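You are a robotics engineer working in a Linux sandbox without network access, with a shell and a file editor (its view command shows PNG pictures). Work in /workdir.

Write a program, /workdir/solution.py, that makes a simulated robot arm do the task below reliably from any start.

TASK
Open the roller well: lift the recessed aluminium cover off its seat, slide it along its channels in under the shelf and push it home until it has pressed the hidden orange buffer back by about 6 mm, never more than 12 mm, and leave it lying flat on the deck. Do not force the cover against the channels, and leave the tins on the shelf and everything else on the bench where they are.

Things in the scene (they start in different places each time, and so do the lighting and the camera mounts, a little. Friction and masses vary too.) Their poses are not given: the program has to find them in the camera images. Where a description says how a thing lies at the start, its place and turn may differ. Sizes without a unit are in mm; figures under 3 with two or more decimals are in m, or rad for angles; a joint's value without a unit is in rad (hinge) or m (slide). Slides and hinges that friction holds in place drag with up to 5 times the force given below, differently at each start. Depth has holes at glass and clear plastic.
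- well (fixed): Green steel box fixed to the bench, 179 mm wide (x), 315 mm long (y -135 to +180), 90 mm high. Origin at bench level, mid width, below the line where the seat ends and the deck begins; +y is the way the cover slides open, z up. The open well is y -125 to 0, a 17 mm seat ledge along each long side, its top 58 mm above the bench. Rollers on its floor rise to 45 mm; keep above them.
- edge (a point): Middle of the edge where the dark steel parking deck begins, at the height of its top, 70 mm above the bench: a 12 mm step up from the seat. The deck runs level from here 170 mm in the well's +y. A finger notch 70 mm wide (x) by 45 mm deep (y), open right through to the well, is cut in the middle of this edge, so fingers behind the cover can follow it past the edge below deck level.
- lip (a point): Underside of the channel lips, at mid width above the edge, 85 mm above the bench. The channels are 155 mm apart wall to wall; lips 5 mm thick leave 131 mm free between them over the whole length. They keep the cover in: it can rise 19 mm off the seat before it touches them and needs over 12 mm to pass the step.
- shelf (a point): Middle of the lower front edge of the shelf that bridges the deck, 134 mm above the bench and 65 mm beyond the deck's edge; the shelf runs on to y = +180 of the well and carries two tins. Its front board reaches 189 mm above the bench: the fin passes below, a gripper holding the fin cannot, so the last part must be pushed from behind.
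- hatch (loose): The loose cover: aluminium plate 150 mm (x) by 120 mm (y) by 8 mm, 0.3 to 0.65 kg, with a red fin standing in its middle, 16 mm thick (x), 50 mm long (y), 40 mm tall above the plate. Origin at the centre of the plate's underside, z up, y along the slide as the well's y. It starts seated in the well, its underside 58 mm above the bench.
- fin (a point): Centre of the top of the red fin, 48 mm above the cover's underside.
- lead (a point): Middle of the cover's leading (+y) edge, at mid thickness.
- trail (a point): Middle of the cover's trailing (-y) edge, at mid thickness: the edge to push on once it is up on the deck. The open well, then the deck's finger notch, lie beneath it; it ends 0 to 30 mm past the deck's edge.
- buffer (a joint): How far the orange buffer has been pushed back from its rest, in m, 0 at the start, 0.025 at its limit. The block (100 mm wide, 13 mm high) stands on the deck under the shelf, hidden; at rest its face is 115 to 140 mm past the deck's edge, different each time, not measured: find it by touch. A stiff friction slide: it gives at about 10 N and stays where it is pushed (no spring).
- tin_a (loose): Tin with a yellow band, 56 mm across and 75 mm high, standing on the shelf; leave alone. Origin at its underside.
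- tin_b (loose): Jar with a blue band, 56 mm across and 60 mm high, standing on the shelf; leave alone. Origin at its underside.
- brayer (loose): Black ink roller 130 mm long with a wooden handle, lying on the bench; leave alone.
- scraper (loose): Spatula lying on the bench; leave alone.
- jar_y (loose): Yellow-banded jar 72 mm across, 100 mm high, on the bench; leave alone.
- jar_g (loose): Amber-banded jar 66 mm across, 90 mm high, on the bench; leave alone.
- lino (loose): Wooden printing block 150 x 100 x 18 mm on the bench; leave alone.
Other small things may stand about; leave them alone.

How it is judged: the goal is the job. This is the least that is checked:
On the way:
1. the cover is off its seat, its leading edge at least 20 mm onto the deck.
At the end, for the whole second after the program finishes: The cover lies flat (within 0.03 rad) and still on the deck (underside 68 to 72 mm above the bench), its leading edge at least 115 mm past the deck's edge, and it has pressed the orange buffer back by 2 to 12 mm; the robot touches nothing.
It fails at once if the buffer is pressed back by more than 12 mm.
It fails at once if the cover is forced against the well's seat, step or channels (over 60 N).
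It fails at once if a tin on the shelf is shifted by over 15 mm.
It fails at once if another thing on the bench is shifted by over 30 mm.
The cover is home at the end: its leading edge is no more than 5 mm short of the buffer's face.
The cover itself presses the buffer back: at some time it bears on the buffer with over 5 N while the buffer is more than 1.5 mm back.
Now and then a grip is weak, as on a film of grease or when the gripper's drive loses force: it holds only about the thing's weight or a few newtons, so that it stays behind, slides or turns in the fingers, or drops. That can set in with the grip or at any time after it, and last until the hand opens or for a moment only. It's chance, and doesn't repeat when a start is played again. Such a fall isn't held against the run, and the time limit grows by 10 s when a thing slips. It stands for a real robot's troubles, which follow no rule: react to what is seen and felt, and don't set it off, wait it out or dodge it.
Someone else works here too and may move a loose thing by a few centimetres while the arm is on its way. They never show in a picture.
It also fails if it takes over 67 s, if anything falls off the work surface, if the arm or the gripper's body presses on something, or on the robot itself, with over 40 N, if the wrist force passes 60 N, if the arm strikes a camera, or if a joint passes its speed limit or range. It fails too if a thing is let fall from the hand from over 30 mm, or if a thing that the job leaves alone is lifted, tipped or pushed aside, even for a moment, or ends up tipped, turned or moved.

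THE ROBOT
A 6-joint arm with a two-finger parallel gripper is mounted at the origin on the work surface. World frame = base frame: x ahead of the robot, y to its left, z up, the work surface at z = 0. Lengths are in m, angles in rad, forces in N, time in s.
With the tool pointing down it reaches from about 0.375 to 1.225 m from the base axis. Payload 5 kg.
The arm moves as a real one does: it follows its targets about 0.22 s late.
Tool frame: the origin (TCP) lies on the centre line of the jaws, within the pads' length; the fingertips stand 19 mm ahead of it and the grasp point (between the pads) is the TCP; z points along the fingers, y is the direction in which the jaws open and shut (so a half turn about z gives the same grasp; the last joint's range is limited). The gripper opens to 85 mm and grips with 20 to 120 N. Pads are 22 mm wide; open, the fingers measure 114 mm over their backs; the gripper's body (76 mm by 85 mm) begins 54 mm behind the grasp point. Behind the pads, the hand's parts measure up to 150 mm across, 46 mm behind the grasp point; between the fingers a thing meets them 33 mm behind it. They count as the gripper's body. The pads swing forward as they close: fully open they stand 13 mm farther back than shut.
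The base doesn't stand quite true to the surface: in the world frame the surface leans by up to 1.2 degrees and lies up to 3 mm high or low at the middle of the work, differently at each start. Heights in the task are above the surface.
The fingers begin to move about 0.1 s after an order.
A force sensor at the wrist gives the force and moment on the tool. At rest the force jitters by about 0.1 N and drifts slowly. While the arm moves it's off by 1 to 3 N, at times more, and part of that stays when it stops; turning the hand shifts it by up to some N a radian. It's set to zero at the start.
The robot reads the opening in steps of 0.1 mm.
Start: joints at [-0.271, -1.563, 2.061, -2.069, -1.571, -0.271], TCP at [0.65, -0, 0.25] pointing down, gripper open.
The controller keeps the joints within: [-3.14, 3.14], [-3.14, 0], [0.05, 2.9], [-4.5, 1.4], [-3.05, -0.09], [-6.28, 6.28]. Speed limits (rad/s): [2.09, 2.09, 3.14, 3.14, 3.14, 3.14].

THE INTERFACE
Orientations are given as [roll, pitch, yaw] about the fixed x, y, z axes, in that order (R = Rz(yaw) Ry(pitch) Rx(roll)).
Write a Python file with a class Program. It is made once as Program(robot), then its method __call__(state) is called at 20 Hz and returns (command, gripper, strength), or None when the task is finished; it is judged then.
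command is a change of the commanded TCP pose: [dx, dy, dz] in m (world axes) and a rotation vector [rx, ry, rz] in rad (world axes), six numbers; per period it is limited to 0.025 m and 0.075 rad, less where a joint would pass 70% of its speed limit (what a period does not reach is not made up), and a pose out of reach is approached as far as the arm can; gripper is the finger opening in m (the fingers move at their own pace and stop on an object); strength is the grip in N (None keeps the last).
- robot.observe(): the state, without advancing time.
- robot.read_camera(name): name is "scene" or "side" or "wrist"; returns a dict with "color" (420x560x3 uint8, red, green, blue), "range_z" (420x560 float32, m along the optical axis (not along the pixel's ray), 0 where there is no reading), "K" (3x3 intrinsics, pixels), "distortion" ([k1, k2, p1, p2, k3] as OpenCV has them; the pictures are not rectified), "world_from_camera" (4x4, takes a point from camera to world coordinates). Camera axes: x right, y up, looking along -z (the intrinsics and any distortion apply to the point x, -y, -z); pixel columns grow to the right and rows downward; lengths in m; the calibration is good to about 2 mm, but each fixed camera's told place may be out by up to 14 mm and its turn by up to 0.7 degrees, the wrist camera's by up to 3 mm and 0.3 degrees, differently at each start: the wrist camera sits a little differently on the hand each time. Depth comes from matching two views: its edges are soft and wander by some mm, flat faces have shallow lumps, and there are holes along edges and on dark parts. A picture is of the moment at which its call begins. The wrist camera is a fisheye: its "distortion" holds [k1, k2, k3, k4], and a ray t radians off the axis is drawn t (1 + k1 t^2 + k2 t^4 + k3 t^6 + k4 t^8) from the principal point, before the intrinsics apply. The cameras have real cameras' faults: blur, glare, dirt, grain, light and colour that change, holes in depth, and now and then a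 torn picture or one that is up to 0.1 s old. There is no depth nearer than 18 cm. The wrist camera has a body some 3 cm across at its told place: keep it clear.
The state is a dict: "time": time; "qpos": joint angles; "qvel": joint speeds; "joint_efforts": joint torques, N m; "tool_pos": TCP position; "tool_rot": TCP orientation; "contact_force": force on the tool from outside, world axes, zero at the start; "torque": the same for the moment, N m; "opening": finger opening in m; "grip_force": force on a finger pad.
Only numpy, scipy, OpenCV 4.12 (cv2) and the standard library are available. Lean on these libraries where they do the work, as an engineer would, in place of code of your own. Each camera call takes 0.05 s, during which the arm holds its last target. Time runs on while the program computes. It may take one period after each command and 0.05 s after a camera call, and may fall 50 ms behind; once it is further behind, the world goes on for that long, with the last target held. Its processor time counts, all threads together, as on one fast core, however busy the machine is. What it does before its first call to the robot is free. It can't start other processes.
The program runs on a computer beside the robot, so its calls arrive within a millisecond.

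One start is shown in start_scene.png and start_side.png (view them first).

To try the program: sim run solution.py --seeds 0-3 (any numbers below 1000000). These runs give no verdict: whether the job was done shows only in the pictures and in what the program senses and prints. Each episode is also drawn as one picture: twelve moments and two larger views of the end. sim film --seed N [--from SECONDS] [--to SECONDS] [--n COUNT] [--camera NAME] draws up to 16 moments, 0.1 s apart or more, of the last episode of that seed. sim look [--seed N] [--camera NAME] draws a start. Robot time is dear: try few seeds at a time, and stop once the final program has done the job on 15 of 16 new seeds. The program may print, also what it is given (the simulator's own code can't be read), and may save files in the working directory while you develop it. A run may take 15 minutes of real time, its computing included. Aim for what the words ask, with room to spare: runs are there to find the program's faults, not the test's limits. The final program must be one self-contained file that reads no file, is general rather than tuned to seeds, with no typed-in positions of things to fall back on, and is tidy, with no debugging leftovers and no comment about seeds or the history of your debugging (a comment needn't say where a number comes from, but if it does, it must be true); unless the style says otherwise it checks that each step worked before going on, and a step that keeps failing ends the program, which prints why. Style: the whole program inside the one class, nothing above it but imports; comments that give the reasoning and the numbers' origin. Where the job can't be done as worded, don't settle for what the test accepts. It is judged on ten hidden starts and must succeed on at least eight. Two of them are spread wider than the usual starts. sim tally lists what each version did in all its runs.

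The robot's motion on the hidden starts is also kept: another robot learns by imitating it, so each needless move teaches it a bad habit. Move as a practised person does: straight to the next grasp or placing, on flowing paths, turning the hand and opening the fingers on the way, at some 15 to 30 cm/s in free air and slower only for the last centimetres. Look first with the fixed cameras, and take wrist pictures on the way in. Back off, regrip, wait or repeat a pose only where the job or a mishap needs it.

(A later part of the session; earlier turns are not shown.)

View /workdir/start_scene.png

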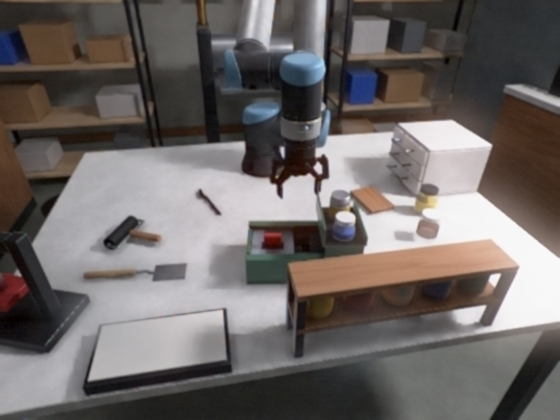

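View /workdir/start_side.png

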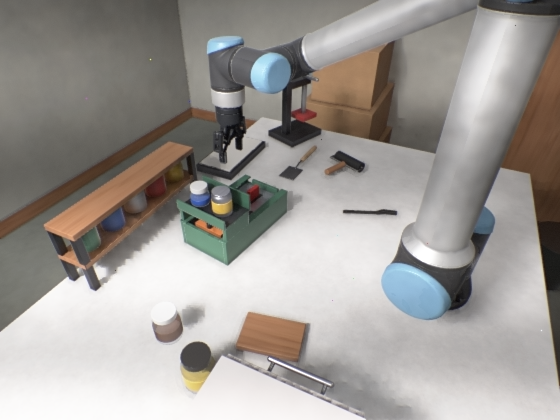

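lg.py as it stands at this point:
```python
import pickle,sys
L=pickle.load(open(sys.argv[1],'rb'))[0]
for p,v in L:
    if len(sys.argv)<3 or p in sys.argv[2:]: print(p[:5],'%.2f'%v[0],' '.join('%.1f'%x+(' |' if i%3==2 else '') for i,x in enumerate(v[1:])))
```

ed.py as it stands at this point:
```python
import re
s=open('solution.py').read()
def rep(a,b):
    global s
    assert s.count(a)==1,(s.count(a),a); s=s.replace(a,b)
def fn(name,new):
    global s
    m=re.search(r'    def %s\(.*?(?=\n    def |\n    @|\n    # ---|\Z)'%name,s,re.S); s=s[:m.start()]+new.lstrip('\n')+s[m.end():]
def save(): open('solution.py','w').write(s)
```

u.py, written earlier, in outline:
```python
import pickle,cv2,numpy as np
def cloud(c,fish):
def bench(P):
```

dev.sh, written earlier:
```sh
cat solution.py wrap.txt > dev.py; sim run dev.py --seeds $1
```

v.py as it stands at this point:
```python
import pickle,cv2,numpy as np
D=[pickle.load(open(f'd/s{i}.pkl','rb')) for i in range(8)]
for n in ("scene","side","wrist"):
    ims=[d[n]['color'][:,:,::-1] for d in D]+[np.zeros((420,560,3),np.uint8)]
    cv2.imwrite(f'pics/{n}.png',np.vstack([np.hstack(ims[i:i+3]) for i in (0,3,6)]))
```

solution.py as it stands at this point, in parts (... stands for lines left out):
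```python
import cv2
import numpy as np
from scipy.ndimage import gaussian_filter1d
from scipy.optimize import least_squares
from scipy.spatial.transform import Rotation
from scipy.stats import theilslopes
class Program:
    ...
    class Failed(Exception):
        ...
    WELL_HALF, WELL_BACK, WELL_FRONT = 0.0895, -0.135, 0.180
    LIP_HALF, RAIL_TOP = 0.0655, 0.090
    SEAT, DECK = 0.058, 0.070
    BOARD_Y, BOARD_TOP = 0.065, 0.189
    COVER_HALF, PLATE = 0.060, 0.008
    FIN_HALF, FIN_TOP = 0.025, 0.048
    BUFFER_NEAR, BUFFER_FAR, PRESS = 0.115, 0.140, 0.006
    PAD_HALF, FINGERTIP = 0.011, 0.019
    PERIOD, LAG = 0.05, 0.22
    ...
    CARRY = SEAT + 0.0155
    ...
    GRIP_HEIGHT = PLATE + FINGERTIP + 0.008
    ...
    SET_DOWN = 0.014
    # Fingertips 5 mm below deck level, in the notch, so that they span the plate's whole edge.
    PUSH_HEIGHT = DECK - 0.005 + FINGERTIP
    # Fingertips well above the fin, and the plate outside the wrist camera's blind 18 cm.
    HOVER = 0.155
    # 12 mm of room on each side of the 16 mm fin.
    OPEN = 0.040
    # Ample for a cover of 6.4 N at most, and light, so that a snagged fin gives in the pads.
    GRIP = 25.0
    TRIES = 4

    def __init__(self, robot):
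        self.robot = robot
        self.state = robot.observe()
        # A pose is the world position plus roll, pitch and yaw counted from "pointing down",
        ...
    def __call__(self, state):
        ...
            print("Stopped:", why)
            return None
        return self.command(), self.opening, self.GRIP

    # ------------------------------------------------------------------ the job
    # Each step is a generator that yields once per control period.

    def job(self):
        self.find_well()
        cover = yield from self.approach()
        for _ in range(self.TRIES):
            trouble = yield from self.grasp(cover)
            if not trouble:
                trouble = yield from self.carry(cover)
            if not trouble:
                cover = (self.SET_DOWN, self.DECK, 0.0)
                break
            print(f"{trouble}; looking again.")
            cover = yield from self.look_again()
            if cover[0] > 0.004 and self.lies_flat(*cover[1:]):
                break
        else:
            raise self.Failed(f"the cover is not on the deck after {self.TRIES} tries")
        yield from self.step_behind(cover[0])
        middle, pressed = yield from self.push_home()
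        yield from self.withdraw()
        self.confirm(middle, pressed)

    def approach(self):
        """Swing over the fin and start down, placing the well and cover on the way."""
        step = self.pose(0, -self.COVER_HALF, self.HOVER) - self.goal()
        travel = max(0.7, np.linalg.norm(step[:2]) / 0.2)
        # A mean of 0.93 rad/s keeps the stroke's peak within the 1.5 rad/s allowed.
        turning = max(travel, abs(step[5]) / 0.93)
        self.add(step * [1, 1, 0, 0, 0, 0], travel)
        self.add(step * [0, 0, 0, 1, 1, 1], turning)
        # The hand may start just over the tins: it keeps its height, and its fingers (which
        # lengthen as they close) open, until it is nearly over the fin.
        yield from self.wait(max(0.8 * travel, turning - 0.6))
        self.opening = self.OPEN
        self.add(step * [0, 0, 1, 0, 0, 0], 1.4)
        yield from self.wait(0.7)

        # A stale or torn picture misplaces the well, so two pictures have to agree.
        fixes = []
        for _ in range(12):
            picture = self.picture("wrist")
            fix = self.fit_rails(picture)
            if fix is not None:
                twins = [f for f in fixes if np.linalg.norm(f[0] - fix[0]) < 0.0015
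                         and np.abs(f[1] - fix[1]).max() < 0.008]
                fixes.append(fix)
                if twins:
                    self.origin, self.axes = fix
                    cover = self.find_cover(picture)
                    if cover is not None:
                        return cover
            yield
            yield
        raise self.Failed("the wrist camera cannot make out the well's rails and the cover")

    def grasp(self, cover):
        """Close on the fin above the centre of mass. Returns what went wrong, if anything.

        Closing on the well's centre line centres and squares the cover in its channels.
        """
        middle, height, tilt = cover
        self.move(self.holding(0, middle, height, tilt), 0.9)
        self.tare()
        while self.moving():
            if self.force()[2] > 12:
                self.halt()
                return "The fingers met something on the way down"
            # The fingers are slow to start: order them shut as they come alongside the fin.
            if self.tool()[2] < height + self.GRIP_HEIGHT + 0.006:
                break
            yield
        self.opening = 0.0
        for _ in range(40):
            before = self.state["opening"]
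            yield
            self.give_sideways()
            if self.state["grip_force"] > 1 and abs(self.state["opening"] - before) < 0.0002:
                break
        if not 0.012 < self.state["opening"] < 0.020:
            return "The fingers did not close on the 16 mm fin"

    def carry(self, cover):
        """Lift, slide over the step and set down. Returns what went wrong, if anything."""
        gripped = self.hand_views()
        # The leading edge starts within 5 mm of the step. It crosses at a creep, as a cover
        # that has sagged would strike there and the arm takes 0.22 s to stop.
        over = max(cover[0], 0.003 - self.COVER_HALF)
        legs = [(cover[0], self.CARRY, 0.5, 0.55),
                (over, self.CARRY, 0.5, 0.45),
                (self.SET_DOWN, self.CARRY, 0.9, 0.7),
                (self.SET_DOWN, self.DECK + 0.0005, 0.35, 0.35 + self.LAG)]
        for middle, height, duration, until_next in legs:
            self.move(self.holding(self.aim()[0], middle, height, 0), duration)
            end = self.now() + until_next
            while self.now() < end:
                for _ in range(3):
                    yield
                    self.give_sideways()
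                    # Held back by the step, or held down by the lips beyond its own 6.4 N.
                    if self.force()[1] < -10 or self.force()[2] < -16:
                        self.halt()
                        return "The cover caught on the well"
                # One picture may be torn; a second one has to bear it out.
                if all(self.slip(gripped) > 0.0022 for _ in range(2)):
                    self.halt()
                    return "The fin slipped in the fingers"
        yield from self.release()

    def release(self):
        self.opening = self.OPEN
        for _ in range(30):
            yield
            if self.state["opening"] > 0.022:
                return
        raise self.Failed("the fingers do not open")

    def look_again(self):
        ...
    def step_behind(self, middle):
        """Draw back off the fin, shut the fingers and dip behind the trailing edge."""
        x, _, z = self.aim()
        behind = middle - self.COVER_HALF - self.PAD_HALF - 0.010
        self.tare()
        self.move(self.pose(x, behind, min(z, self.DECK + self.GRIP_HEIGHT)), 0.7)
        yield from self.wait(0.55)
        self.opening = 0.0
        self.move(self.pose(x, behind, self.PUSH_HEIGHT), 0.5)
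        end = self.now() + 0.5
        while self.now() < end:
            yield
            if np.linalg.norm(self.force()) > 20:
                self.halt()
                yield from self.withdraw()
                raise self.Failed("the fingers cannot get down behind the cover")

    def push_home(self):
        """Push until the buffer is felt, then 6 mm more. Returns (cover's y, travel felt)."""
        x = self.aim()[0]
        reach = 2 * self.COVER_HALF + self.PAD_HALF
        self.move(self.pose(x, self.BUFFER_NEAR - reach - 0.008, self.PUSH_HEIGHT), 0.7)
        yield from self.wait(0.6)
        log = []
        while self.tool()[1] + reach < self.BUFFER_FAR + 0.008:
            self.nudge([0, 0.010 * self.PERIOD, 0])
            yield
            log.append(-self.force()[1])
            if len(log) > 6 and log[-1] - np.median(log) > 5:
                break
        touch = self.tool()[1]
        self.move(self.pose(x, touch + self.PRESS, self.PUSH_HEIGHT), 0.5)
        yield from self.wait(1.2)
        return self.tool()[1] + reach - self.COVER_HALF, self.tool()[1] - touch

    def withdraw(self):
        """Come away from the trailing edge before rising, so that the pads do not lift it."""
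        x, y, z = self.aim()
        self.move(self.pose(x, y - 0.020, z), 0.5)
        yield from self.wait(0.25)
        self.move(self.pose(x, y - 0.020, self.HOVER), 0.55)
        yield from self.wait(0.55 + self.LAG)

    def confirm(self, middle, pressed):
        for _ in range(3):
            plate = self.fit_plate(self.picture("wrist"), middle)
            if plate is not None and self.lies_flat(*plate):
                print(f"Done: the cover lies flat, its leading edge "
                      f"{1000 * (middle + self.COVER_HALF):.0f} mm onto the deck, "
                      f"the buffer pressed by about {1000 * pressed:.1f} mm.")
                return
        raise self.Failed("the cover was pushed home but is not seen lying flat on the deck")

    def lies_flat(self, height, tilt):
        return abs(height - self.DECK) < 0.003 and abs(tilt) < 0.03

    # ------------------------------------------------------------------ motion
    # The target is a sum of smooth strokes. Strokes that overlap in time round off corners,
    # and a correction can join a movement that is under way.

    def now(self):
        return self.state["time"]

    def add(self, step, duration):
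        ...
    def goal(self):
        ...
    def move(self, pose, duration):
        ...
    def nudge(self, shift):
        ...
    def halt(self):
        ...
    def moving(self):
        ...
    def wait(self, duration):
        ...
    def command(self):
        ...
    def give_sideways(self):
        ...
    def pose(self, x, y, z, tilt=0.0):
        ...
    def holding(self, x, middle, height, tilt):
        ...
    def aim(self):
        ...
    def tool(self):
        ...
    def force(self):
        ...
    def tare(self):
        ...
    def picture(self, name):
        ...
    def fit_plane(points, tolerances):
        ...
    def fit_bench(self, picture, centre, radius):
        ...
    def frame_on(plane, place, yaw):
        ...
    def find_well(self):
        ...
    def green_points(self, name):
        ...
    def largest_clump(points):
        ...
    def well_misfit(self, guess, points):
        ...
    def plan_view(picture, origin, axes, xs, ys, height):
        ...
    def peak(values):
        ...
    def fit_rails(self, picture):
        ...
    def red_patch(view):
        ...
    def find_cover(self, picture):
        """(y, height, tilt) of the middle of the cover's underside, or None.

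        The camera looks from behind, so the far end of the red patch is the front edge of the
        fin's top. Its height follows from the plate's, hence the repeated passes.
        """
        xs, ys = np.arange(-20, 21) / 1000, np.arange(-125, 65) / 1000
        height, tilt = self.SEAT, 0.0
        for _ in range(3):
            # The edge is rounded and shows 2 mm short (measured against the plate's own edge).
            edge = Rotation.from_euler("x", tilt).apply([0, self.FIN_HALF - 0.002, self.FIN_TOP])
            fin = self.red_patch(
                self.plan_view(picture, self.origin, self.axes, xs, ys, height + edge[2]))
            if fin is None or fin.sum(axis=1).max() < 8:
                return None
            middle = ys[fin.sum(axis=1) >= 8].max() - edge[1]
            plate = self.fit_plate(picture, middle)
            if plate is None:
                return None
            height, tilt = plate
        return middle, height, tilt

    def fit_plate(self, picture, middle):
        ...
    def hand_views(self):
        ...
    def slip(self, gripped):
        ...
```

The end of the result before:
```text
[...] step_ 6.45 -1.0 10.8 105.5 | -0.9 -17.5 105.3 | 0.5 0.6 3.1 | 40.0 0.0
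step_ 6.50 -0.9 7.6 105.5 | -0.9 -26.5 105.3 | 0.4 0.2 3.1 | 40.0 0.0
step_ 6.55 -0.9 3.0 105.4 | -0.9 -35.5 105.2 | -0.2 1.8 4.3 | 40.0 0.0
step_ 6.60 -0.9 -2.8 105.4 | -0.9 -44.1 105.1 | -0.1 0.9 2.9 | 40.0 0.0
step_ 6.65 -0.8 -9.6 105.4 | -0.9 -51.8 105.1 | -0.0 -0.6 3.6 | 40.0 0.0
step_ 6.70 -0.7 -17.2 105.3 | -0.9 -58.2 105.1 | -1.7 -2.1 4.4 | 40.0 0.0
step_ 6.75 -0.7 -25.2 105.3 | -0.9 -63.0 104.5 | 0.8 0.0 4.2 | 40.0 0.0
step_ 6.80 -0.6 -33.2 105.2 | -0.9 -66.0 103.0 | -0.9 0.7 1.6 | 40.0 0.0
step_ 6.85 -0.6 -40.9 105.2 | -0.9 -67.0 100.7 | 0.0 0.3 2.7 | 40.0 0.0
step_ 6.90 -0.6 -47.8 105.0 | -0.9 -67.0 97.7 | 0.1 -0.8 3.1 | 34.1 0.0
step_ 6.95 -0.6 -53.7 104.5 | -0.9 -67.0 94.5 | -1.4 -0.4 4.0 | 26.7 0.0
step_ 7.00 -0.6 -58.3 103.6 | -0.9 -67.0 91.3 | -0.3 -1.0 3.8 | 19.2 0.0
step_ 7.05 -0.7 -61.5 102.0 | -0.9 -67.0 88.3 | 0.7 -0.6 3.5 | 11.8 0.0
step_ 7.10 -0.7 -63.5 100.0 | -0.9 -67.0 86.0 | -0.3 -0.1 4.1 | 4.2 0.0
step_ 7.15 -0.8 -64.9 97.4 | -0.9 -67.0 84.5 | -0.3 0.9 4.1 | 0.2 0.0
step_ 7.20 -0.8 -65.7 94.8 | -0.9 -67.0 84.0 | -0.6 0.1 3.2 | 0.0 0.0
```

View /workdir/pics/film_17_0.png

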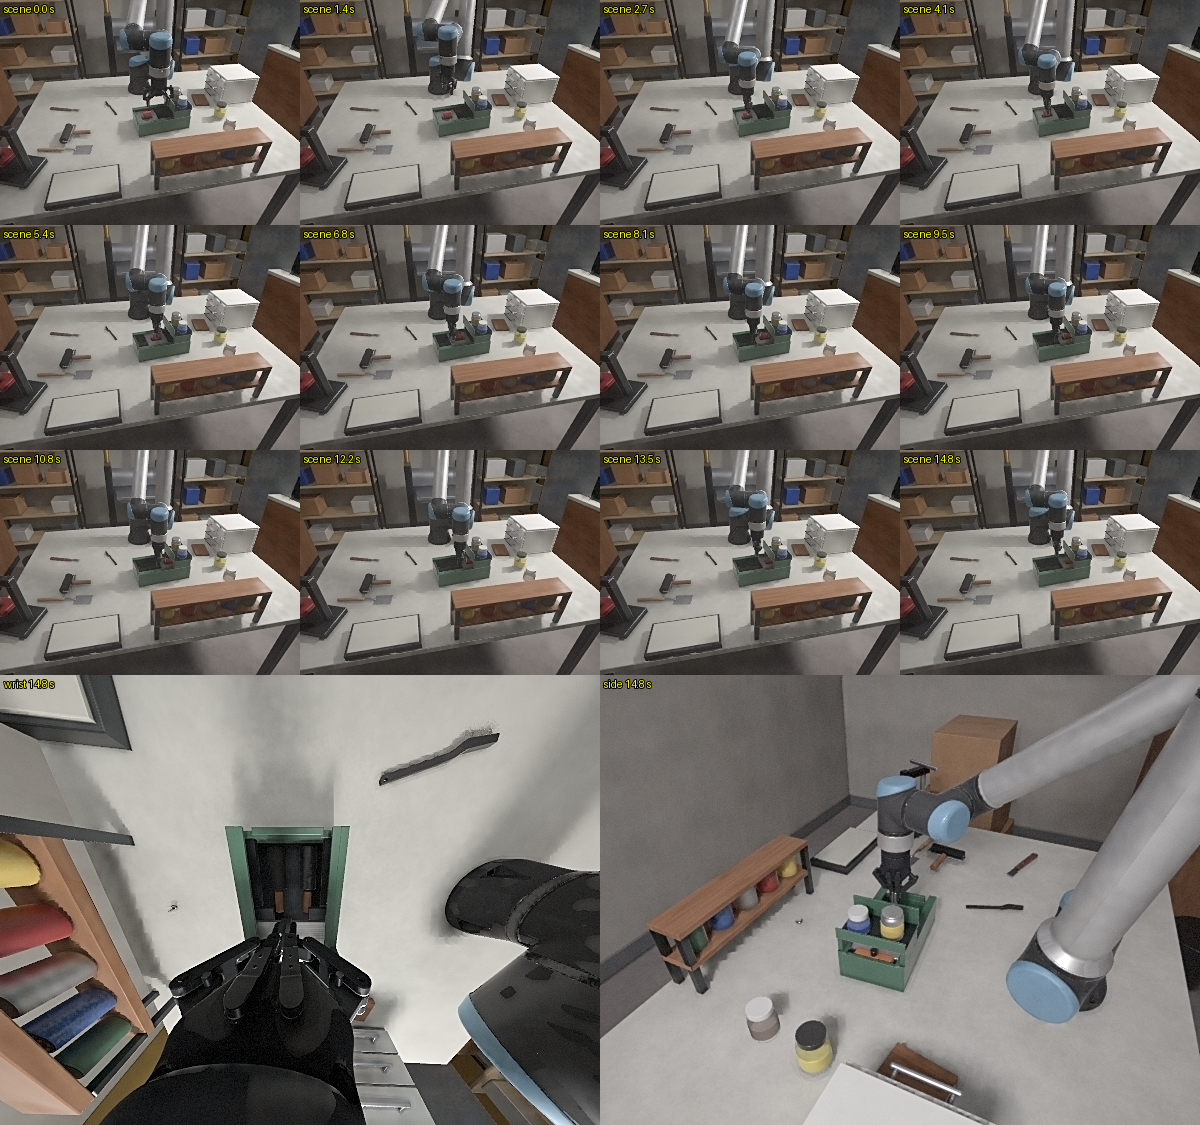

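```bash
cd /workdir; python3 lg.py d/r_624_112.pkl carry | head -18; cat > e2.py <<'E'
from ed import *
fn('job','''
    def job(self):
        self.find_well()
        cover = yield from self.approach()
        tries = 0
        while not self.on_deck(*cover):
            if tries == self.TRIES:
                raise self.Failed(f"the cover is not on the deck after {tries} tries")
            tries += 1
            trouble = (yield from self.grasp(cover)) or (yield from self.carry(cover))
            yield from self.release()
            if trouble:
                print(f"{trouble}; looking again.")
                cover = yield from self.look_again()
            else:
                cover = (self.SET_DOWN, self.DECK, 0.0)
        yield from self.step_behind(cover[0])
        middle, pressed = yield from self.push_home()
        yield from self.withdraw()
        self.confirm(middle, pressed)

    def on_deck(self, middle, height, tilt):
        """Whether a cover lying so is flat on the deck and only needs pushing."""
        return middle > -0.005 and abs(height - self.DECK) < 0.003 and abs(tilt) < 0.03
''')
fn('carry','''
    def carry(self, cover):
        """Lift, slide over the step and set down. Returns what went wrong, if anything."""
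        gripped = self.hand_views()
        # The leading edge starts within 5 mm of the step. It crosses at a creep, as a cover
        # that has sagged would strike there and the arm takes 0.22 s to stop.
        over = max(cover[0], 0.003 - self.COVER_HALF)
        # Each leg: the cover's y and height, its duration, and when the next one joins in.
        legs = [(cover[0], self.CARRY, 0.45, 0.40),
                (over, self.CARRY, 0.50, 0.35 if over > cover[0] else 0.0),
                (self.SET_DOWN, self.CARRY, 0.80, 0.55),
                (self.SET_DOWN, self.DECK + 0.0005, 0.35, 0.45)]
        looked = self.now()
        for middle, height, duration, until_next in legs:
            self.move(self.holding(self.aim()[0], middle, height, 0), duration)
            for _ in self.wait(until_next):
                self.give_sideways()
                # Held back by the step, or held down by the lips well beyond its own 6.4 N.
                if self.force()[1] < -10 or self.force()[2] < -16:
                    self.halt()
                    return "The cover caught on the well"
                if self.now() - looked > 0.175:
                    # One picture may be torn; a second one has to bear a slip out. The limit
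                    # is under the 3.5 mm by which the cover clears the step.
                    if all(self.slip(gripped) > 0.0022 for _ in range(2)):
                        self.halt()
                        return "The fin slipped in the fingers"
                    looked = self.now()
                yield
''')
rep('''        self.tare()
        self.move(self.pose(x, behind, min''','''        self.move(self.pose(x, behind, min''')
rep('''        end = self.now() + 0.5
        while self.now() < end:
            yield
            if np.linalg.norm(self.force()) > 20:
                self.halt()
                yield from self.withdraw()
                raise self.Failed("the fingers cannot get down behind the cover")
''','''        for _ in self.wait(0.55):
            yield
            if np.linalg.norm(self.force()) > 15:
                yield from self.give_up("the fingers cannot get down behind the cover")
''')
fn('push_home','''
    def push_home(self):
        """Push until the buffer is felt, then 6 mm more. Returns (cover's y, travel felt)."""
        self.tare()
        to_lead = 2 * self.COVER_HALF + self.PAD_HALF
        # Briskly to 8 mm short of the nearest place that the buffer can be.
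        near = self.BUFFER_NEAR - to_lead - 0.008
        self.move(self.pose(self.aim()[0], near, self.PUSH_HEIGHT), 0.6)
        yield from self.wait(0.5)

        drag, touch = [-self.force()[1]], None
        for _ in self.wait(8.0):
            y, load = self.tool()[1], -self.force()[1]
            # The wrist may bear 60 N; the stiffest buffer takes 50 N plus the cover's friction.
            if load > 56:
                yield from self.give_up("the cover is jammed")
            # The buffer adds 10 N or more to the cover's own drag. A load that goes away
            # again was only a snag.
            extra = load - np.median(drag)
            if extra < 2.5:
                touch = None
            elif extra > 5 and touch is None and y > near - 0.004:
                touch = y
            if touch is None:
                drag.append(load)
                if y + to_lead > self.BUFFER_FAR + 0.007:
                    yield from self.give_up("no buffer was felt where it should be")
                ahead = np.inf
            elif y - touch > self.PRESS - 0.0003:
                return y + to_lead - self.COVER_HALF, y - touch
            else:
                ahead = touch + self.PRESS + load / self.STIFFNESS - self.aim()[1]
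            self.nudge([0, np.clip(ahead, 0, self.CREEP * self.PERIOD), 0])
            yield
        yield from self.give_up("the buffer does not give")

    def give_up(self, why):
        self.halt()
        yield from self.withdraw()
        raise self.Failed(why)
''')
fn('confirm','''
    def confirm(self, middle, pressed):
        """Check that the cover's rear, the only part in view, rests at deck level."""
        for _ in range(self.TRIES):
            heights = self.plate_points(self.picture("wrist"), middle)[:, 2]
            if len(heights) > 10 and abs(np.median(heights) - self.PLATE - self.DECK) < 0.003:
                print(f"Done: the cover lies on the deck, its leading edge "
                      f"{1000 * (middle + self.COVER_HALF):.0f} mm in, "
                      f"the buffer pressed by about {1000 * pressed:.1f} mm.")
                return
        raise self.Failed("the cover was pushed home but is not seen lying on the deck")
''')
rep('''    def lies_flat(self, height, tilt):
        return abs(height - self.DECK) < 0.003 and abs(tilt) < 0.03

''','')
fn('fit_plate','''
    def plate_points(self, picture, middle):
        """Depth points on the plate of a cover at y = middle, their y counted from there."""
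        points = (picture["points"] - self.origin) @ self.axes - [0, middle, 0]
        x, y, z = np.abs(points[:, 0]), np.abs(points[:, 1]), points[:, 2]
        # Strips between the fin and the lips, clear of the soft depth edges of both.
        strips = (x > 0.022) & (x < 0.055) & (y < self.COVER_HALF - 0.008)
        return points[strips & (z > self.SEAT) & (z < self.RAIL_TOP)]
''')
rep('''            plate = self.fit_plate(picture, middle)
            if plate is None:
                return None
            height, tilt = plate
''','''            plane, _ = self.fit_plane(self.plate_points(picture, middle), (0.004, 0.002, 0.002))
            if plane is None:
                return None
            height, tilt = plane[2] - self.PLATE, np.arctan(plane[1])
''')
rep('''    TRIES = 4
''','''    # Speed while feeling for the buffer: the target then runs only about 3 mm ahead of the arm.
    CREEP = 0.013
    # In N/m; measured: under 13 N the arm stays 0.7 mm short of its target.
    STIFFNESS = 18000.0
    TRIES = 4
''')
rep('elif y - touch > self.PRESS - 0.0003:','elif y - touch > self.PRESS - 0.0002:')
rep('''                ahead = touch + self.PRESS + load / self.STIFFNESS - self.aim()[1]''','''                # Aim half a millimetre beyond, or the arm would only ever draw near the mark.
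                ahead = touch + self.PRESS + 0.0005 + load / self.STIFFNESS - self.aim()[1]''')
save()
w=open('wrap.txt').read()
w=w.replace("print(' final plate',np.round(s.fit_plate(s.picture('wrist'),m),4))","q=s.plate_points(s.picture('wrist'),m); F=np.array([v for p,v in s.L if p in('push_home','withdraw')]); t=F[F[:,8]<-6]; C=np.array([v for p,v in s.L if p=='carry'])[-22:]; print(' final plate',len(q),np.median(q[:,2]).round(4),'travel',np.ptp(t[:,2]).round(1),'plateau',np.median(t[:,8]).round(1),'carry|Fx|',abs(C[:,7]).max().round(1),'x',C[-1,1].round(1),'endF',F[-1,7:10].round(1))")
open('wrap.txt','w').write(w)
E
python3 e2.py
cat > inj.txt <<'E'

B2=Program
class Program(B2):
    n=0;k=0
    def carry(s,c):
        s.n+=1;s.k=0
        s.mode={481:0,504:1}.get(int(s.c0[0][0]*1000),2)
        s.CARRY=Base.CARRY-(0.007 if s.mode==0 and s.n==1 else 0)
        return super().carry(c)
    def __call__(s,st):
        r=super().__call__(st)
        if r and s.ph=='carry':
            at={0:{2:-.058},1:{1:-.052,2:-.012},2:{1:-.04}}[s.mode].get(s.n)
            if at is not None and s.tool()[1]>at and s.k<3:
                s.k+=1; return r[0],.019,r[2]
        return r
E
rm d/r_*; cat solution.py wrap.txt inj.txt > devi.py; sim run devi.py --seeds 0,1,3
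```

```text
carry 3.35 0.5 -65.1 93.7 | 0.2 -65.0 93.5 | -2.3 0.5 10.1 | 15.6 27.7
carry 3.40 0.6 -65.1 93.7 | 0.2 -65.0 94.6 | -2.7 0.6 10.3 | 15.6 27.7
carry 3.45 0.6 -65.1 93.7 | 0.2 -65.0 96.3 | -2.7 0.6 9.9 | 15.6 27.7
carry 3.55 0.4 -65.1 93.8 | 0.2 -65.0 100.8 | 1.0 -0.2 -3.9 | 15.6 26.8
carry 3.60 -0.0 -65.0 94.0 | 0.2 -65.0 103.2 | -0.3 0.1 -6.0 | 15.6 25.4
carry 3.65 -0.2 -64.9 94.6 | 0.2 -65.1 105.3 | 0.0 -0.5 -6.7 | 15.6 25.4
carry 3.75 -0.3 -64.9 97.8 | 0.2 -65.1 108.1 | -0.3 0.2 -5.8 | 15.6 25.4
carry 3.80 -0.2 -64.9 99.8 | 0.2 -65.1 108.5 | 0.2 0.5 -5.1 | 15.6 25.4
carry 3.85 -0.2 -64.9 101.6 | 0.2 -65.1 108.5 | -0.3 0.1 -5.2 | 15.6 25.4
carry 3.95 -0.1 -65.0 104.9 | 0.2 -64.9 108.5 | 0.4 0.2 -5.5 | 15.6 25.4
carry 4.00 -0.1 -65.0 106.1 | 0.2 -64.3 108.5 | 0.4 0.5 -5.8 | 15.6 25.4
carry 4.05 -0.1 -65.0 106.8 | 0.2 -63.4 108.5 | 0.6 -0.5 -6.2 | 15.6 25.4
carry 4.15 -0.1 -64.7 107.6 | 0.2 -61.0 108.5 | -0.2 -0.1 -5.9 | 15.6 25.4
carry 4.20 -0.1 -64.4 107.9 | 0.2 -59.8 108.5 | -0.4 -0.1 -1.7 | 15.6 24.4
carry 4.25 -0.2 -64.0 107.9 | 0.2 -58.7 108.5 | 0.2 -0.2 -6.2 | 15.4 34.0
carry 6.95 0.4 -64.1 93.5 | -0.0 -64.0 93.3 | -2.0 0.5 8.9 | 15.6 27.1
carry 7.00 0.4 -64.1 93.5 | -0.0 -64.0 94.4 | -2.1 0.6 9.3 | 15.6 27.2
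carry 7.05 0.4 -64.1 93.5 | 0.0 -64.0 96.2 | -2.0 0.2 8.8 | 15.6 27.1
seed 0: ran (19.65 s)
  peaks (forces smoothed over 0.04 s; joint_speed as a share of its limit): {'wrist_N': 15.83, 'joint_speed': 0.43}
  printed:
    coarse [0.4815 0.0418 0.004 ] 0.0821 0.1
     fix 1.85 z0.217 (array([0.4855, 0.0419, 0.0057]), 0.0819)
     fix 2.00 z0.204 (array([0.4856, 0.0418, 0.0056]), 0.0807)
     cover [-0.0641  0.0582 -0.0012]
    The cover caught on the well; looking again.
     cover [-0.061   0.0582 -0.001 ]
     cover [-0.061   0.0583 -0.001 ]
    The fin slipped in the fingers; looking again.
     cover [-0.0401  0.0654  0.1194]
     cover [-0.0401  0.0655  0.12  ]
     final plate 142 0.0782 travel 6.4 plateau -12.5 carry|Fx| 2.4 x -0.2 endF [-1.   0.3 -0. ]
    Done: the cover lies on the deck, its leading edge 144 mm in, the buffer pressed by about 6.1 mm.
     heel [0.0, 0.0, 0.0, 0.0, 0.5, 0.5, 0.5, 12.0, 12.0, 0.0, 0.0, 0.0, 0.0, 0.0] d/r_481_41.pkl
seed 1: ran (18.8 s)
  peaks (forces smoothed over 0.04 s; joint_speed as a share of its limit): {'wrist_N': 47.62, 'joint_speed': 0.45}
  printed:
    coarse [ 0.5044  0.0244 -0.0081] 0.0132 0.1
     fix 1.90 z0.225 (array([0.5066, 0.028 , 0.003 ]), 0.001)
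     fix 2.05 z0.209 (array([0.5066, 0.028 , 0.0029]), 0.0018)
     cover [-0.064   0.0579 -0.0001]
    The fin slipped in the fingers; looking again.
     cover [-0.0217  0.0666  0.1465]
     cover [-0.0217  0.0666  0.1484]
    The fin slipped in the fingers; looking again.
     cover [-0.001   0.0696  0.1211]
     cover [-0.0011  0.0696  0.1197]
     final plate 149 0.0777 travel 6.4 plateau -12.8 carry|Fx| 13.1 x -1.7 endF [0.1 0.1 0.1]
    Done: the cover lies on the deck, its leading edge 125 mm in, the buffer pressed by about 6.0 mm.
     heel [0.0, 0.0, 0.0, 0.0, 0.0, inf, inf, 0.0, 0.0, 0.0, 0.0, 11.0, 12.0, 0.0, 0.0, 0.0, 0.0, 0.0] d/r_504_24.pkl
seed 3: ran (15.8 s)
  peaks (forces smoothed over 0.04 s; joint_speed as a share of its limit): {'wrist_N': 13.57, 'joint_speed': 0.41}
  printed:
    coarse [ 0.632  -0.1092  0.0017] 0.2395 0.1
     fix 1.70 z0.218 (array([ 0.6342, -0.1108,  0.0035]), 0.2208)
     fix 1.85 z0.204 (array([ 0.6341, -0.1107,  0.0035]), 0.221)
     cover [-0.063   0.0579  0.0001]
    The fin slipped in the fingers; looking again.
     cover [-0.0171  0.0672  0.1587]
     cover [-0.0161  0.0674  0.1586]
     final plate 132 0.0779 travel 6.1 plateau -12.5 carry|Fx| 1.8 x -0.3 endF [0.5 0.9 0.1]
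    Done: the cover lies on the deck, its leading edge 139 mm in, the buffer pressed by about 5.9 mm.
     heel [0.0, 0.0, 0.0, 0.0, 0.0, 5.5, 12.0, 0.0, 0.0, 0.0, 0.0, 0.0] d/r_632_-109.pkl
seed 0 drawn, picture: /workdir/pics/film_20_0.png
seed 1 drawn, picture: /workdir/pics/film_20_1.png
seed 3 drawn, picture: /workdir/pics/film_20_3.png
3 run
```

```bash
cd /workdir; python3 lg.py d/r_504_24.pkl | awk '{m=($11^2+$12^2+$13^2>200 && $1!="push_" && $1!="withd"); print (m?"**":"  "),$0}' | grep -B5 -A5 '^\*\*'
```

```text
   grasp 3.05 -0.1 -64.0 96.5 | 0.0 -64.0 92.9 | 0.1 -1.0 -0.7 | 40.0 0.0
   grasp 3.10 -0.1 -64.0 95.2 | 0.0 -64.0 92.9 | 0.0 -0.4 -0.3 | 40.0 0.0
   grasp 3.15 -0.1 -64.0 94.3 | 0.0 -64.0 92.9 | 0.5 -0.3 0.0 | 34.1 0.0
   grasp 3.20 -0.0 -64.0 93.8 | 0.0 -64.0 92.9 | 0.7 -0.2 -0.5 | 26.7 0.0
   grasp 3.25 -0.1 -64.0 93.4 | 0.0 -64.0 92.9 | -4.0 1.2 7.5 | 19.2 3.6
** grasp 3.30 -0.1 -64.0 93.3 | -0.2 -64.0 92.9 | -11.7 2.9 19.3 | 15.6 26.2
** carry 3.40 -0.0 -64.0 93.3 | -0.8 -64.0 93.4 | -13.6 3.6 22.3 | 15.6 26.3
** carry 3.45 -0.1 -64.0 93.3 | -1.0 -64.0 94.7 | -12.4 3.8 20.9 | 15.6 26.4
** carry 3.50 -0.1 -64.0 93.3 | -1.2 -64.0 96.8 | -9.1 3.3 16.8 | 15.6 25.8
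   carry 3.55 -0.1 -64.0 93.4 | -1.2 -64.0 99.3 | 1.5 -0.0 0.1 | 15.6 24.3
   carry 3.65 -1.0 -63.9 94.1 | -1.2 -64.0 104.6 | 0.2 -0.3 -5.0 | 15.6 24.4
   carry 3.70 -1.2 -63.9 95.3 | -1.2 -64.0 106.7 | 0.0 -0.6 -4.4 | 15.6 24.4
   carry 3.75 -1.3 -63.9 96.7 | -1.2 -64.0 108.0 | 1.2 -0.2 -4.5 | 15.6 24.4
   carry 3.80 -1.4 -63.9 98.5 | -1.2 -63.8 108.5 | 0.8 -0.5 -4.2 | 15.6 24.4
--
   carry 4.55 -1.4 -50.8 108.3 | -1.2 -21.5 108.5 | 1.5 -1.4 -3.0 | 15.6 24.4
   carry 4.65 -1.3 -41.2 108.3 | -1.2 -7.9 108.5 | 1.4 -1.9 -3.3 | 15.6 24.4
   carry 4.70 -1.2 -35.7 108.4 | -1.2 -1.8 108.5 | 1.2 -1.1 -0.9 | 18.8 0.0
   carry 4.75 -1.1 -30.5 108.5 | -1.2 3.6 108.4 | 0.7 -1.1 0.5 | 19.0 0.0
   carry 4.80 -1.0 -24.5 108.5 | -1.2 8.0 107.9 | 0.2 -1.0 0.6 | 19.0 0.0
** relea 4.95 -0.2 -6.0 109.2 | -0.2 -6.0 109.2 | -19.3 -18.1 35.4 | 19.0 0.0
** relea 5.00 -0.2 -2.1 109.5 | -0.2 -6.0 109.2 | -23.2 -20.9 31.7 | 15.4 28.6
** relea 5.05 -0.3 0.7 109.5 | -0.2 -6.0 109.2 | -21.5 -15.2 36.0 | 15.4 29.7
   relea 5.10 -0.6 1.0 108.9 | -0.2 -6.0 109.2 | -0.0 1.3 -0.7 | 21.3 0.0
   look_ 5.15 -0.6 -0.5 108.8 | -0.2 -6.0 109.2 | 0.3 -0.6 0.3 | 28.7 0.0
   look_ 5.20 -0.5 -2.2 108.9 | -0.2 -5.9 110.3 | -0.0 -0.5 0.1 | 36.1 0.0
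   look_ 5.25 -0.4 -3.5 109.0 | -0.2 -5.8 113.6 | 0.1 -0.2 -0.8 | 39.8 0.0
   look_ 5.30 -0.3 -4.5 109.1 | -0.2 -5.5 118.8 | 0.2 -0.8 -0.1 | 40.0 0.0
--
   grasp 7.20 -0.1 -25.8 104.4 | -0.0 -26.8 101.2 | -0.5 -0.6 -1.5 | 40.0 0.0
   grasp 7.25 -0.1 -26.2 103.1 | -0.0 -26.8 101.2 | -0.1 -1.0 -1.1 | 40.0 0.0
   grasp 7.30 -0.0 -26.4 102.4 | -0.0 -26.8 101.2 | -0.0 -1.3 -1.3 | 34.1 0.0
   grasp 7.35 -0.0 -26.6 101.9 | -0.0 -26.8 101.2 | -0.4 -1.0 -0.8 | 26.7 0.0
   grasp 7.40 -0.1 -26.7 101.6 | -0.0 -26.8 101.2 | 0.2 -0.9 -0.8 | 19.2 0.0
** grasp 7.45 -0.1 -26.8 101.5 | -0.2 -26.8 101.2 | -10.9 0.6 16.5 | 15.6 27.1
** carry 7.55 -0.1 -26.8 101.5 | -0.7 -26.7 101.4 | -13.0 1.3 18.4 | 15.6 27.2
** carry 7.60 -0.1 -26.8 101.5 | -1.0 -26.2 102.0 | -11.7 1.6 17.5 | 15.6 27.2
   carry 7.65 -0.2 -26.8 101.4 | -1.0 -25.5 103.0 | -3.2 -0.6 4.4 | 15.6 25.8
   carry 7.70 -0.2 -26.7 101.4 | -1.0 -24.7 104.2 | 0.5 -1.1 0.3 | 15.6 25.3
   carry 7.80 -0.7 -26.4 101.8 | -1.0 -22.9 106.7 | -0.3 -1.4 -2.9 | 15.6 25.0
   carry 7.85 -0.9 -26.0 102.2 | -1.0 -22.3 107.6 | -0.6 0.1 -4.6 | 15.6 24.7
   carry 7.90 -1.1 -25.5 102.8 | -1.0 -21.8 108.3 | -0.2 -1.3 -4.5 | 15.6 24.7
--
   carry 8.45 -1.2 -11.4 108.2 | -1.0 6.1 108.5 | 0.8 -0.6 -4.4 | 15.6 24.7
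   carry 8.55 -1.2 -4.8 108.2 | -1.0 11.0 107.9 | -0.2 0.3 -4.2 | 15.6 24.7
   carry 8.60 -1.1 -1.6 108.3 | -1.0 12.6 107.3 | -0.3 1.1 -0.9 | 18.8 0.0
   carry 8.65 -0.9 1.1 108.5 | -1.0 13.7 106.7 | -0.3 -0.2 -0.4 | 19.0 0.0
   carry 8.70 -0.9 3.9 108.4 | -1.0 14.0 106.1 | 0.2 -0.3 -0.9 | 19.0 0.0
** relea 8.85 -0.3 10.2 107.9 | -0.3 10.2 107.9 | -9.1 -10.1 19.0 | 19.0 0.0
** relea 8.90 -0.4 11.2 107.6 | -0.3 10.2 107.9 | -8.6 -8.7 17.7 | 15.5 29.0
** relea 8.95 -0.3 11.9 107.4 | -0.3 10.2 107.9 | -9.3 -7.2 19.3 | 15.5 29.3
   relea 9.00 -0.6 12.1 107.1 | -0.3 10.2 107.9 | -0.0 -0.1 -0.7 | 21.4 0.0
   look_ 9.05 -0.7 11.7 107.2 | -0.3 10.2 107.9 | 0.3 -0.3 -0.6 | 28.8 0.0
   look_ 9.10 -0.6 11.2 107.4 | -0.3 10.0 109.0 | 0.0 -0.5 -0.4 | 36.3 0.0
   look_ 9.15 -0.5 10.9 107.5 | -0.3 9.5 112.4 | 0.3 -0.2 -0.1 | 39.8 0.0
   look_ 9.20 -0.4 10.6 107.7 | -0.3 8.7 117.7 | 0.3 -0.2 -0.3 | 40.0 0.0
--
   grasp 11.10 -0.1 -5.1 107.4 | -0.0 -5.3 104.3 | -0.4 -0.2 -1.4 | 40.0 0.0
   grasp 11.15 -0.1 -5.1 106.2 | -0.0 -5.3 104.3 | 0.1 -0.1 -2.1 | 40.0 0.0
   grasp 11.20 -0.0 -5.2 105.5 | -0.0 -5.3 104.3 | -0.1 0.0 -1.5 | 34.1 0.0
   grasp 11.25 -0.0 -5.2 105.1 | -0.0 -5.3 104.3 | 0.1 0.0 -1.4 | 26.7 0.0
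   grasp 11.30 -0.0 -5.3 104.8 | -0.0 -5.3 104.3 | -0.3 0.1 -1.7 | 19.2 0.0
** grasp 11.35 -0.2 -5.3 104.6 | -0.3 -5.3 104.3 | -13.1 0.8 17.4 | 15.6 26.7
** carry 11.45 -0.2 -5.3 104.6 | -0.8 -5.2 104.5 | -14.6 0.5 18.4 | 15.6 26.7
** carry 11.50 -0.2 -5.3 104.6 | -1.1 -4.8 104.8 | -13.1 0.7 17.0 | 15.6 26.7
** carry 11.55 -0.2 -5.3 104.7 | -1.3 -4.2 105.4 | -10.4 0.3 14.5 | 15.6 26.3
   carry 11.60 -0.3 -5.3 104.6 | -1.4 -3.6 106.1 | -4.8 0.3 7.6 | 15.6 25.6
   carry 11.70 -0.6 -5.0 104.9 | -1.4 -2.1 107.5 | 0.0 -0.9 -3.9 | 15.6 24.8
   carry 11.75 -1.1 -4.6 104.9 | -1.4 -1.6 108.0 | 0.0 -0.2 -5.0 | 15.6 24.4
   carry 11.80 -1.4 -4.2 105.2 | -1.4 -1.2 108.4 | -0.0 -0.2 -5.3 | 15.6 24.4
   carry 11.85 -1.5 -3.7 105.6 | -1.4 -1.0 108.5 | -0.7 -0.3 -4.3 | 15.6 24.4
```

```bash
cd /workdir; cat > e3.py <<'E'
from ed import *
import ed
fn('job','''
    def job(self):
        self.find_well()
        yield from self.approach()
        for _ in range(self.TRIES):
            cover = yield from self.survey()
            middle, trouble = cover[0], None
            if not self.on_deck(*cover):
                trouble = (yield from self.grasp(cover)) or (yield from self.carry(cover))
                yield from self.release()
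                middle = self.SET_DOWN
            trouble = trouble or (yield from self.step_behind(middle))
            if not trouble:
                break
            print(f"{trouble}; backing off to look again.")
            yield from self.back_off()
        else:
            raise self.Failed(f"the cover is not ready to be pushed after {self.TRIES} tries")
        middle, pressed = yield from self.push_home()
        yield from self.withdraw()
        self.confirm(middle, pressed)
''')
a=ed.s.index('        # A stale or torn picture misplaces'); b=ed.s.index('    def grasp(')
ed.s=ed.s[:a]+'''    def survey(self):
        """Place the well exactly with the wrist camera, and return how the cover lies.

        A stale or torn picture misplaces things, so two pictures have to agree.
        """
        earlier = []
        for _ in range(12):
            picture = self.picture("wrist")
            fix = self.fit_rails(picture)
            cover = None
            if fix is not None:
                self.origin, self.axes = fix
                cover = self.find_cover(picture)
            if cover is not None:
                if any(np.linalg.norm(origin - self.origin) < 0.0015
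                       and np.abs(axes - self.axes).max() < 0.008
                       and np.allclose(cover, lying, atol=[0.002, 0.002, 0.02])
                       for origin, axes, lying in earlier):
                    return cover
                earlier.append((*fix, cover))
            yield from self.wait(2 * self.PERIOD)
        raise self.Failed("the wrist camera cannot make out the well's rails and the cover")

'''+ed.s[b:]
rep('"""Swing over the fin and start down, placing the well and cover on the way."""','"""Swing over the fin and start down; the hand is still sinking when this returns."""')
fn('look_again','''
    def back_off(self):
        """After a mishap, rise with open fingers until the plate shows in depth again."""
        self.opening = self.OPEN
        self.move(self.pose(0, min(self.tool()[1], 0), self.HOVER + 0.02), 0.6)
        yield from self.wait(0.6)
''')
rep('"""Draw back off the fin, shut the fingers and dip behind the trailing edge."""','"""Draw off the fin and dip, shut, behind the cover. Returns what went wrong, if anything."""')
rep('''                yield from self.give_up("the fingers cannot get down behind the cover")''','''                self.halt()
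                return "The fingers met something behind the cover"''')
rep('''        self.tare()
        while self.moving''','''        while self.moving''')
rep('''            middle, trouble = cover[0], None
''','''            self.tare()
            middle, trouble = cover[0], None
''')
rep('GRIP = 25.0','GRIP = 20.0')
save()
E
python3 e3.py; cat > v8.py <<'E'
from u import *
from solution import Program
import solution,time
ls=solution.least_squares
for i in range(8):
    d=pickle.load(open(f'd/s{i}.pkl','rb'))
    class R:
        observe=lambda s:d['st']
        read_camera=lambda s,n:d[n]
    for e in (0,.4,-.4):
        def f(fun,x,**k):
            global r
            r=ls(fun,x+[e/20,e/20,e,0,0],**k); return r
        solution.least_squares=f
        p=Program(R());p.find_well(); print(r.x.round(3),np.median(abs(r.fun)).round(4),end=' ')
    print()
E
python3 v8.py; rm d/r_*; sh dev.sh 100-107 | grep -v drawn
```

```text
[ 0.481  0.042  0.082  0.001 -0.002] 0.0019 [ 0.481  0.042  0.082  0.001 -0.002] 0.0019 [ 0.481  0.042  0.082  0.001 -0.002] 0.0019 
[ 0.508  0.025  0.011 -0.004 -0.006] 0.002 [ 0.506  0.025  0.01  -0.005 -0.006] 0.002 [ 0.506  0.025  0.01  -0.005 -0.006] 0.002 
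[0.624 0.112 0.075 0.011 0.   ] 0.0025 [0.624 0.112 0.074 0.011 0.   ] 0.0025 [0.624 0.112 0.074 0.011 0.   ] 0.0025 
[ 0.633 -0.109  0.238  0.001 -0.   ] 0.0018 [ 0.633 -0.109  0.238  0.001 -0.   ] 0.0018 [ 0.633 -0.109  0.237  0.001 -0.   ] 0.0018 
[ 0.486 -0.117 -0.161  0.004 -0.005] 0.0016 [ 0.486 -0.117 -0.16   0.004 -0.005] 0.0016 [ 0.486 -0.117 -0.161  0.004 -0.005] 0.0016 
[ 0.645  0.161  0.011 -0.001  0.005] 0.002 [ 0.645  0.161  0.011 -0.001  0.005] 0.002 [ 0.645  0.161  0.011 -0.001  0.005] 0.002 
[ 0.485  0.103 -0.018 -0.002  0.002] 0.0013 [ 0.485  0.103 -0.018 -0.002  0.002] 0.0013 [ 0.485  0.097 -0.017 -0.002  0.008] 0.0013 
[ 0.528 -0.024 -0.056  0.006 -0.003] 0.0018 [ 0.528 -0.022 -0.056  0.006 -0.005] 0.0018 [ 0.528 -0.022 -0.056  0.006 -0.005] 0.0018 
seed 100: ran (12.15 s)
  peaks (forces smoothed over 0.04 s; joint_speed as a share of its limit): {'wrist_N': 15.56, 'joint_speed': 0.46}
  printed:
    coarse [ 0.5643  0.116  -0.0013] -0.2465 0.1
     fix 2.20 z0.220 (array([0.5573, 0.1129, 0.0014]), -0.2484)
     cover [-0.0629  0.0579  0.002 ]
     fix 2.35 z0.203 (array([0.5573, 0.1129, 0.0013]), -0.2494)
     cover [-0.063   0.058   0.0006]
     final plate 149 0.0779 travel 6.4 plateau -14.5 carry|Fx| 1.6 x -0.3 endF [-0.2  0.4  0.1]
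    Done: the cover lies on the deck, its leading edge 133 mm in, the buffer pressed by about 6.1 mm.
     heel [0.0, 0.0, 0.0, 0.0, 0.0, 0.0, 0.0] d/r_564_116.pkl
seed 101: ran (12.45 s)
  peaks (forces smoothed over 0.04 s; joint_speed as a share of its limit): {'wrist_N': 13.52, 'joint_speed': 0.43}
  printed:
    coarse [ 5.209e-01 -1.000e-02 -1.000e-04] 0.2952 0.1
     fix 1.60 z0.218 (array([ 0.5191, -0.0069,  0.0011]), 0.2873)
     cover [-0.063   0.0582  0.0004]
     fix 1.75 z0.204 (array([ 0.5192, -0.007 ,  0.0011]), 0.2862)
     cover [-0.063   0.0582  0.0006]
     final plate 144 0.0784 travel 6.2 plateau -13.2 carry|Fx| 1.0 x -0.2 endF [0.6 0.4 0.5]
    Done: the cover lies on the deck, its leading edge 145 mm in, the buffer pressed by about 6.0 mm.
     heel [0.0, 0.0, 0.0, 0.0, 0.0, 0.5, 0.5] d/r_520_-9.pkl
seed 102: ran (11.6 s)
  peaks (forces smoothed over 0.04 s; joint_speed as a share of its limit): {'wrist_N': 13.44, 'joint_speed': 0.44}
  printed:
    coarse [0.4884 0.0335 0.0029] -0.1204 0.1
     fix 2.05 z0.218 (array([ 0.4914,  0.039 , -0.0011]), -0.1244)
     cover [-0.064   0.058  -0.0006]
     fix 2.20 z0.208 (array([ 0.4914,  0.039 , -0.0011]), -0.1263)
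     cover [-0.064   0.0579  0.0008]
     final plate 97 0.0778 travel 6.4 plateau -13.1 carry|Fx| 0.8 x -0.2 endF [-0.   0.6  0.4]
    Done: the cover lies on the deck, its leading edge 128 mm in, the buffer pressed by about 6.0 mm.
     heel [0.0, 0.0, 0.0, 0.0, 0.0, 0.0, 0.0] d/r_488_33.pkl
seed 103: ran (11.5 s)
  peaks (forces smoothed over 0.04 s; joint_speed as a share of its limit): {'wrist_N': 13.49, 'joint_speed': 0.44}
  printed:
    coarse [ 0.6469  0.005  -0.0048] 0.2171 0.1
     fix 1.70 z0.222 (array([0.6515, 0.0044, 0.001 ]), 0.2095)
     cover [-0.0639  0.0582  0.0021]
     fix 1.85 z0.202 (array([0.6515, 0.0045, 0.0011]), 0.2092)
     cover [-0.064   0.0581  0.0003]
     final plate 129 0.078 travel 6.2 plateau -12.6 carry|Fx| 0.7 x -0.3 endF [ 1.1 -0.2  0.3]
    Done: the cover lies on the deck, its leading edge 131 mm in, the buffer pressed by about 6.0 mm.
     heel [0.0, 0.0, 0.0, 0.0, 0.5, 0.0, 0.0] d/r_646_4.pkl
seed 104: ran (11.35 s)
  peaks (forces smoothed over 0.04 s; joint_speed as a share of its limit): {'wrist_N': 13.76, 'joint_speed': 0.45}
  printed:
    coarse [ 0.4829  0.0998 -0.0021] 0.0018 0.1
     fix 1.95 z0.221 (array([0.489 , 0.0962, 0.0039]), -0.0123)
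     cover [-0.064   0.0579 -0.0007]
     fix 2.10 z0.201 (array([0.4889, 0.0962, 0.0039]), -0.0093)
     cover [-0.063   0.0579  0.0001]
     final plate 148 0.0777 travel 6.2 plateau -12.9 carry|Fx| 1.6 x -0.4 endF [ 1.6  0.6 -0.1]
    Done: the cover lies on the deck, its leading edge 126 mm in, the buffer pressed by about 5.8 mm.
     heel [0.0, 0.0, 0.0, 0.0, 0.0, 0.0, 0.5] d/r_482_99.pkl
seed 105: ran (11.3 s)
  peaks (forces smoothed over 0.04 s; joint_speed as a share of its limit): {'wrist_N': 15.16, 'joint_speed': 0.45}
  printed:
    coarse [ 0.6215 -0.0417  0.0092] -0.2137 0.1
     fix 2.15 z0.213 (array([ 0.6231, -0.0382,  0.0036]), -0.209)
     cover [-0.062   0.0581 -0.0009]
     fix 2.30 z0.206 (array([ 0.6231, -0.0381,  0.0036]), -0.2095)
     cover [-0.062   0.0581  0.0007]
     final plate 112 0.0783 travel 6.2 plateau -13.6 carry|Fx| 2.6 x -0.3 endF [0.3 1.  1.3]
    Done: the cover lies on the deck, its leading edge 123 mm in, the buffer pressed by about 6.0 mm.
     heel [0.0, 0.0, 0.0, 0.0, 0.0, 0.0, 0.0] d/r_621_-41.pkl
seed 106: ran (11.1 s)
  peaks (forces smoothed over 0.04 s; joint_speed as a share of its limit): {'wrist_N': 13.59, 'joint_speed': 0.45}
  printed:
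    coarse [ 0.6449 -0.0011  0.0061] -0.0149 0.1
     fix 1.95 z0.215 (array([6.487e-01, 2.000e-04, 4.700e-03]), -0.0326)
     cover [-0.063   0.0581  0.0005]
     fix 2.10 z0.204 (array([6.485e-01, 3.000e-04, 4.700e-03]), -0.0312)
     cover [-0.064   0.0581 -0.0008]
     final plate 125 0.078 travel 6.2 plateau -12.6 carry|Fx| 1.6 x -0.3 endF [0.5 1.  0.6]
    Done: the cover lies on the deck, its leading edge 123 mm in, the buffer pressed by about 5.9 mm.
     heel [0.0, 0.0, 0.0, 0.0, 0.0, 0.0, 0.5] d/r_644_-1.pkl
seed 107: ran (12.4 s)
  peaks (forces smoothed over 0.04 s; joint_speed as a share of its limit): {'wrist_N': 13.21, 'joint_speed': 0.45}
  printed:
    coarse [ 0.5153  0.0488 -0.0053] 0.1453 0.1
     fix 1.80 z0.222 (array([ 0.5082,  0.0457, -0.0011]), 0.1338)
     cover [-0.064   0.0582 -0.0001]
     fix 1.95 z0.204 (array([ 0.508 ,  0.0458, -0.0011]), 0.1348)
     cover [-0.0641  0.0583 -0.0012]
     final plate 116 0.0786 travel 6.3 plateau -12.6 carry|Fx| 1.4 x -0.2 endF [ 0.9 -0.2  1.6]
    Done: the cover lies on the deck, its leading edge 142 mm in, the buffer pressed by about 6.0 mm.
     heel [0.0, 0.0, 0.0, 0.0, 0.0, 0.5, 0.0] d/r_515_48.pkl
8 run
```

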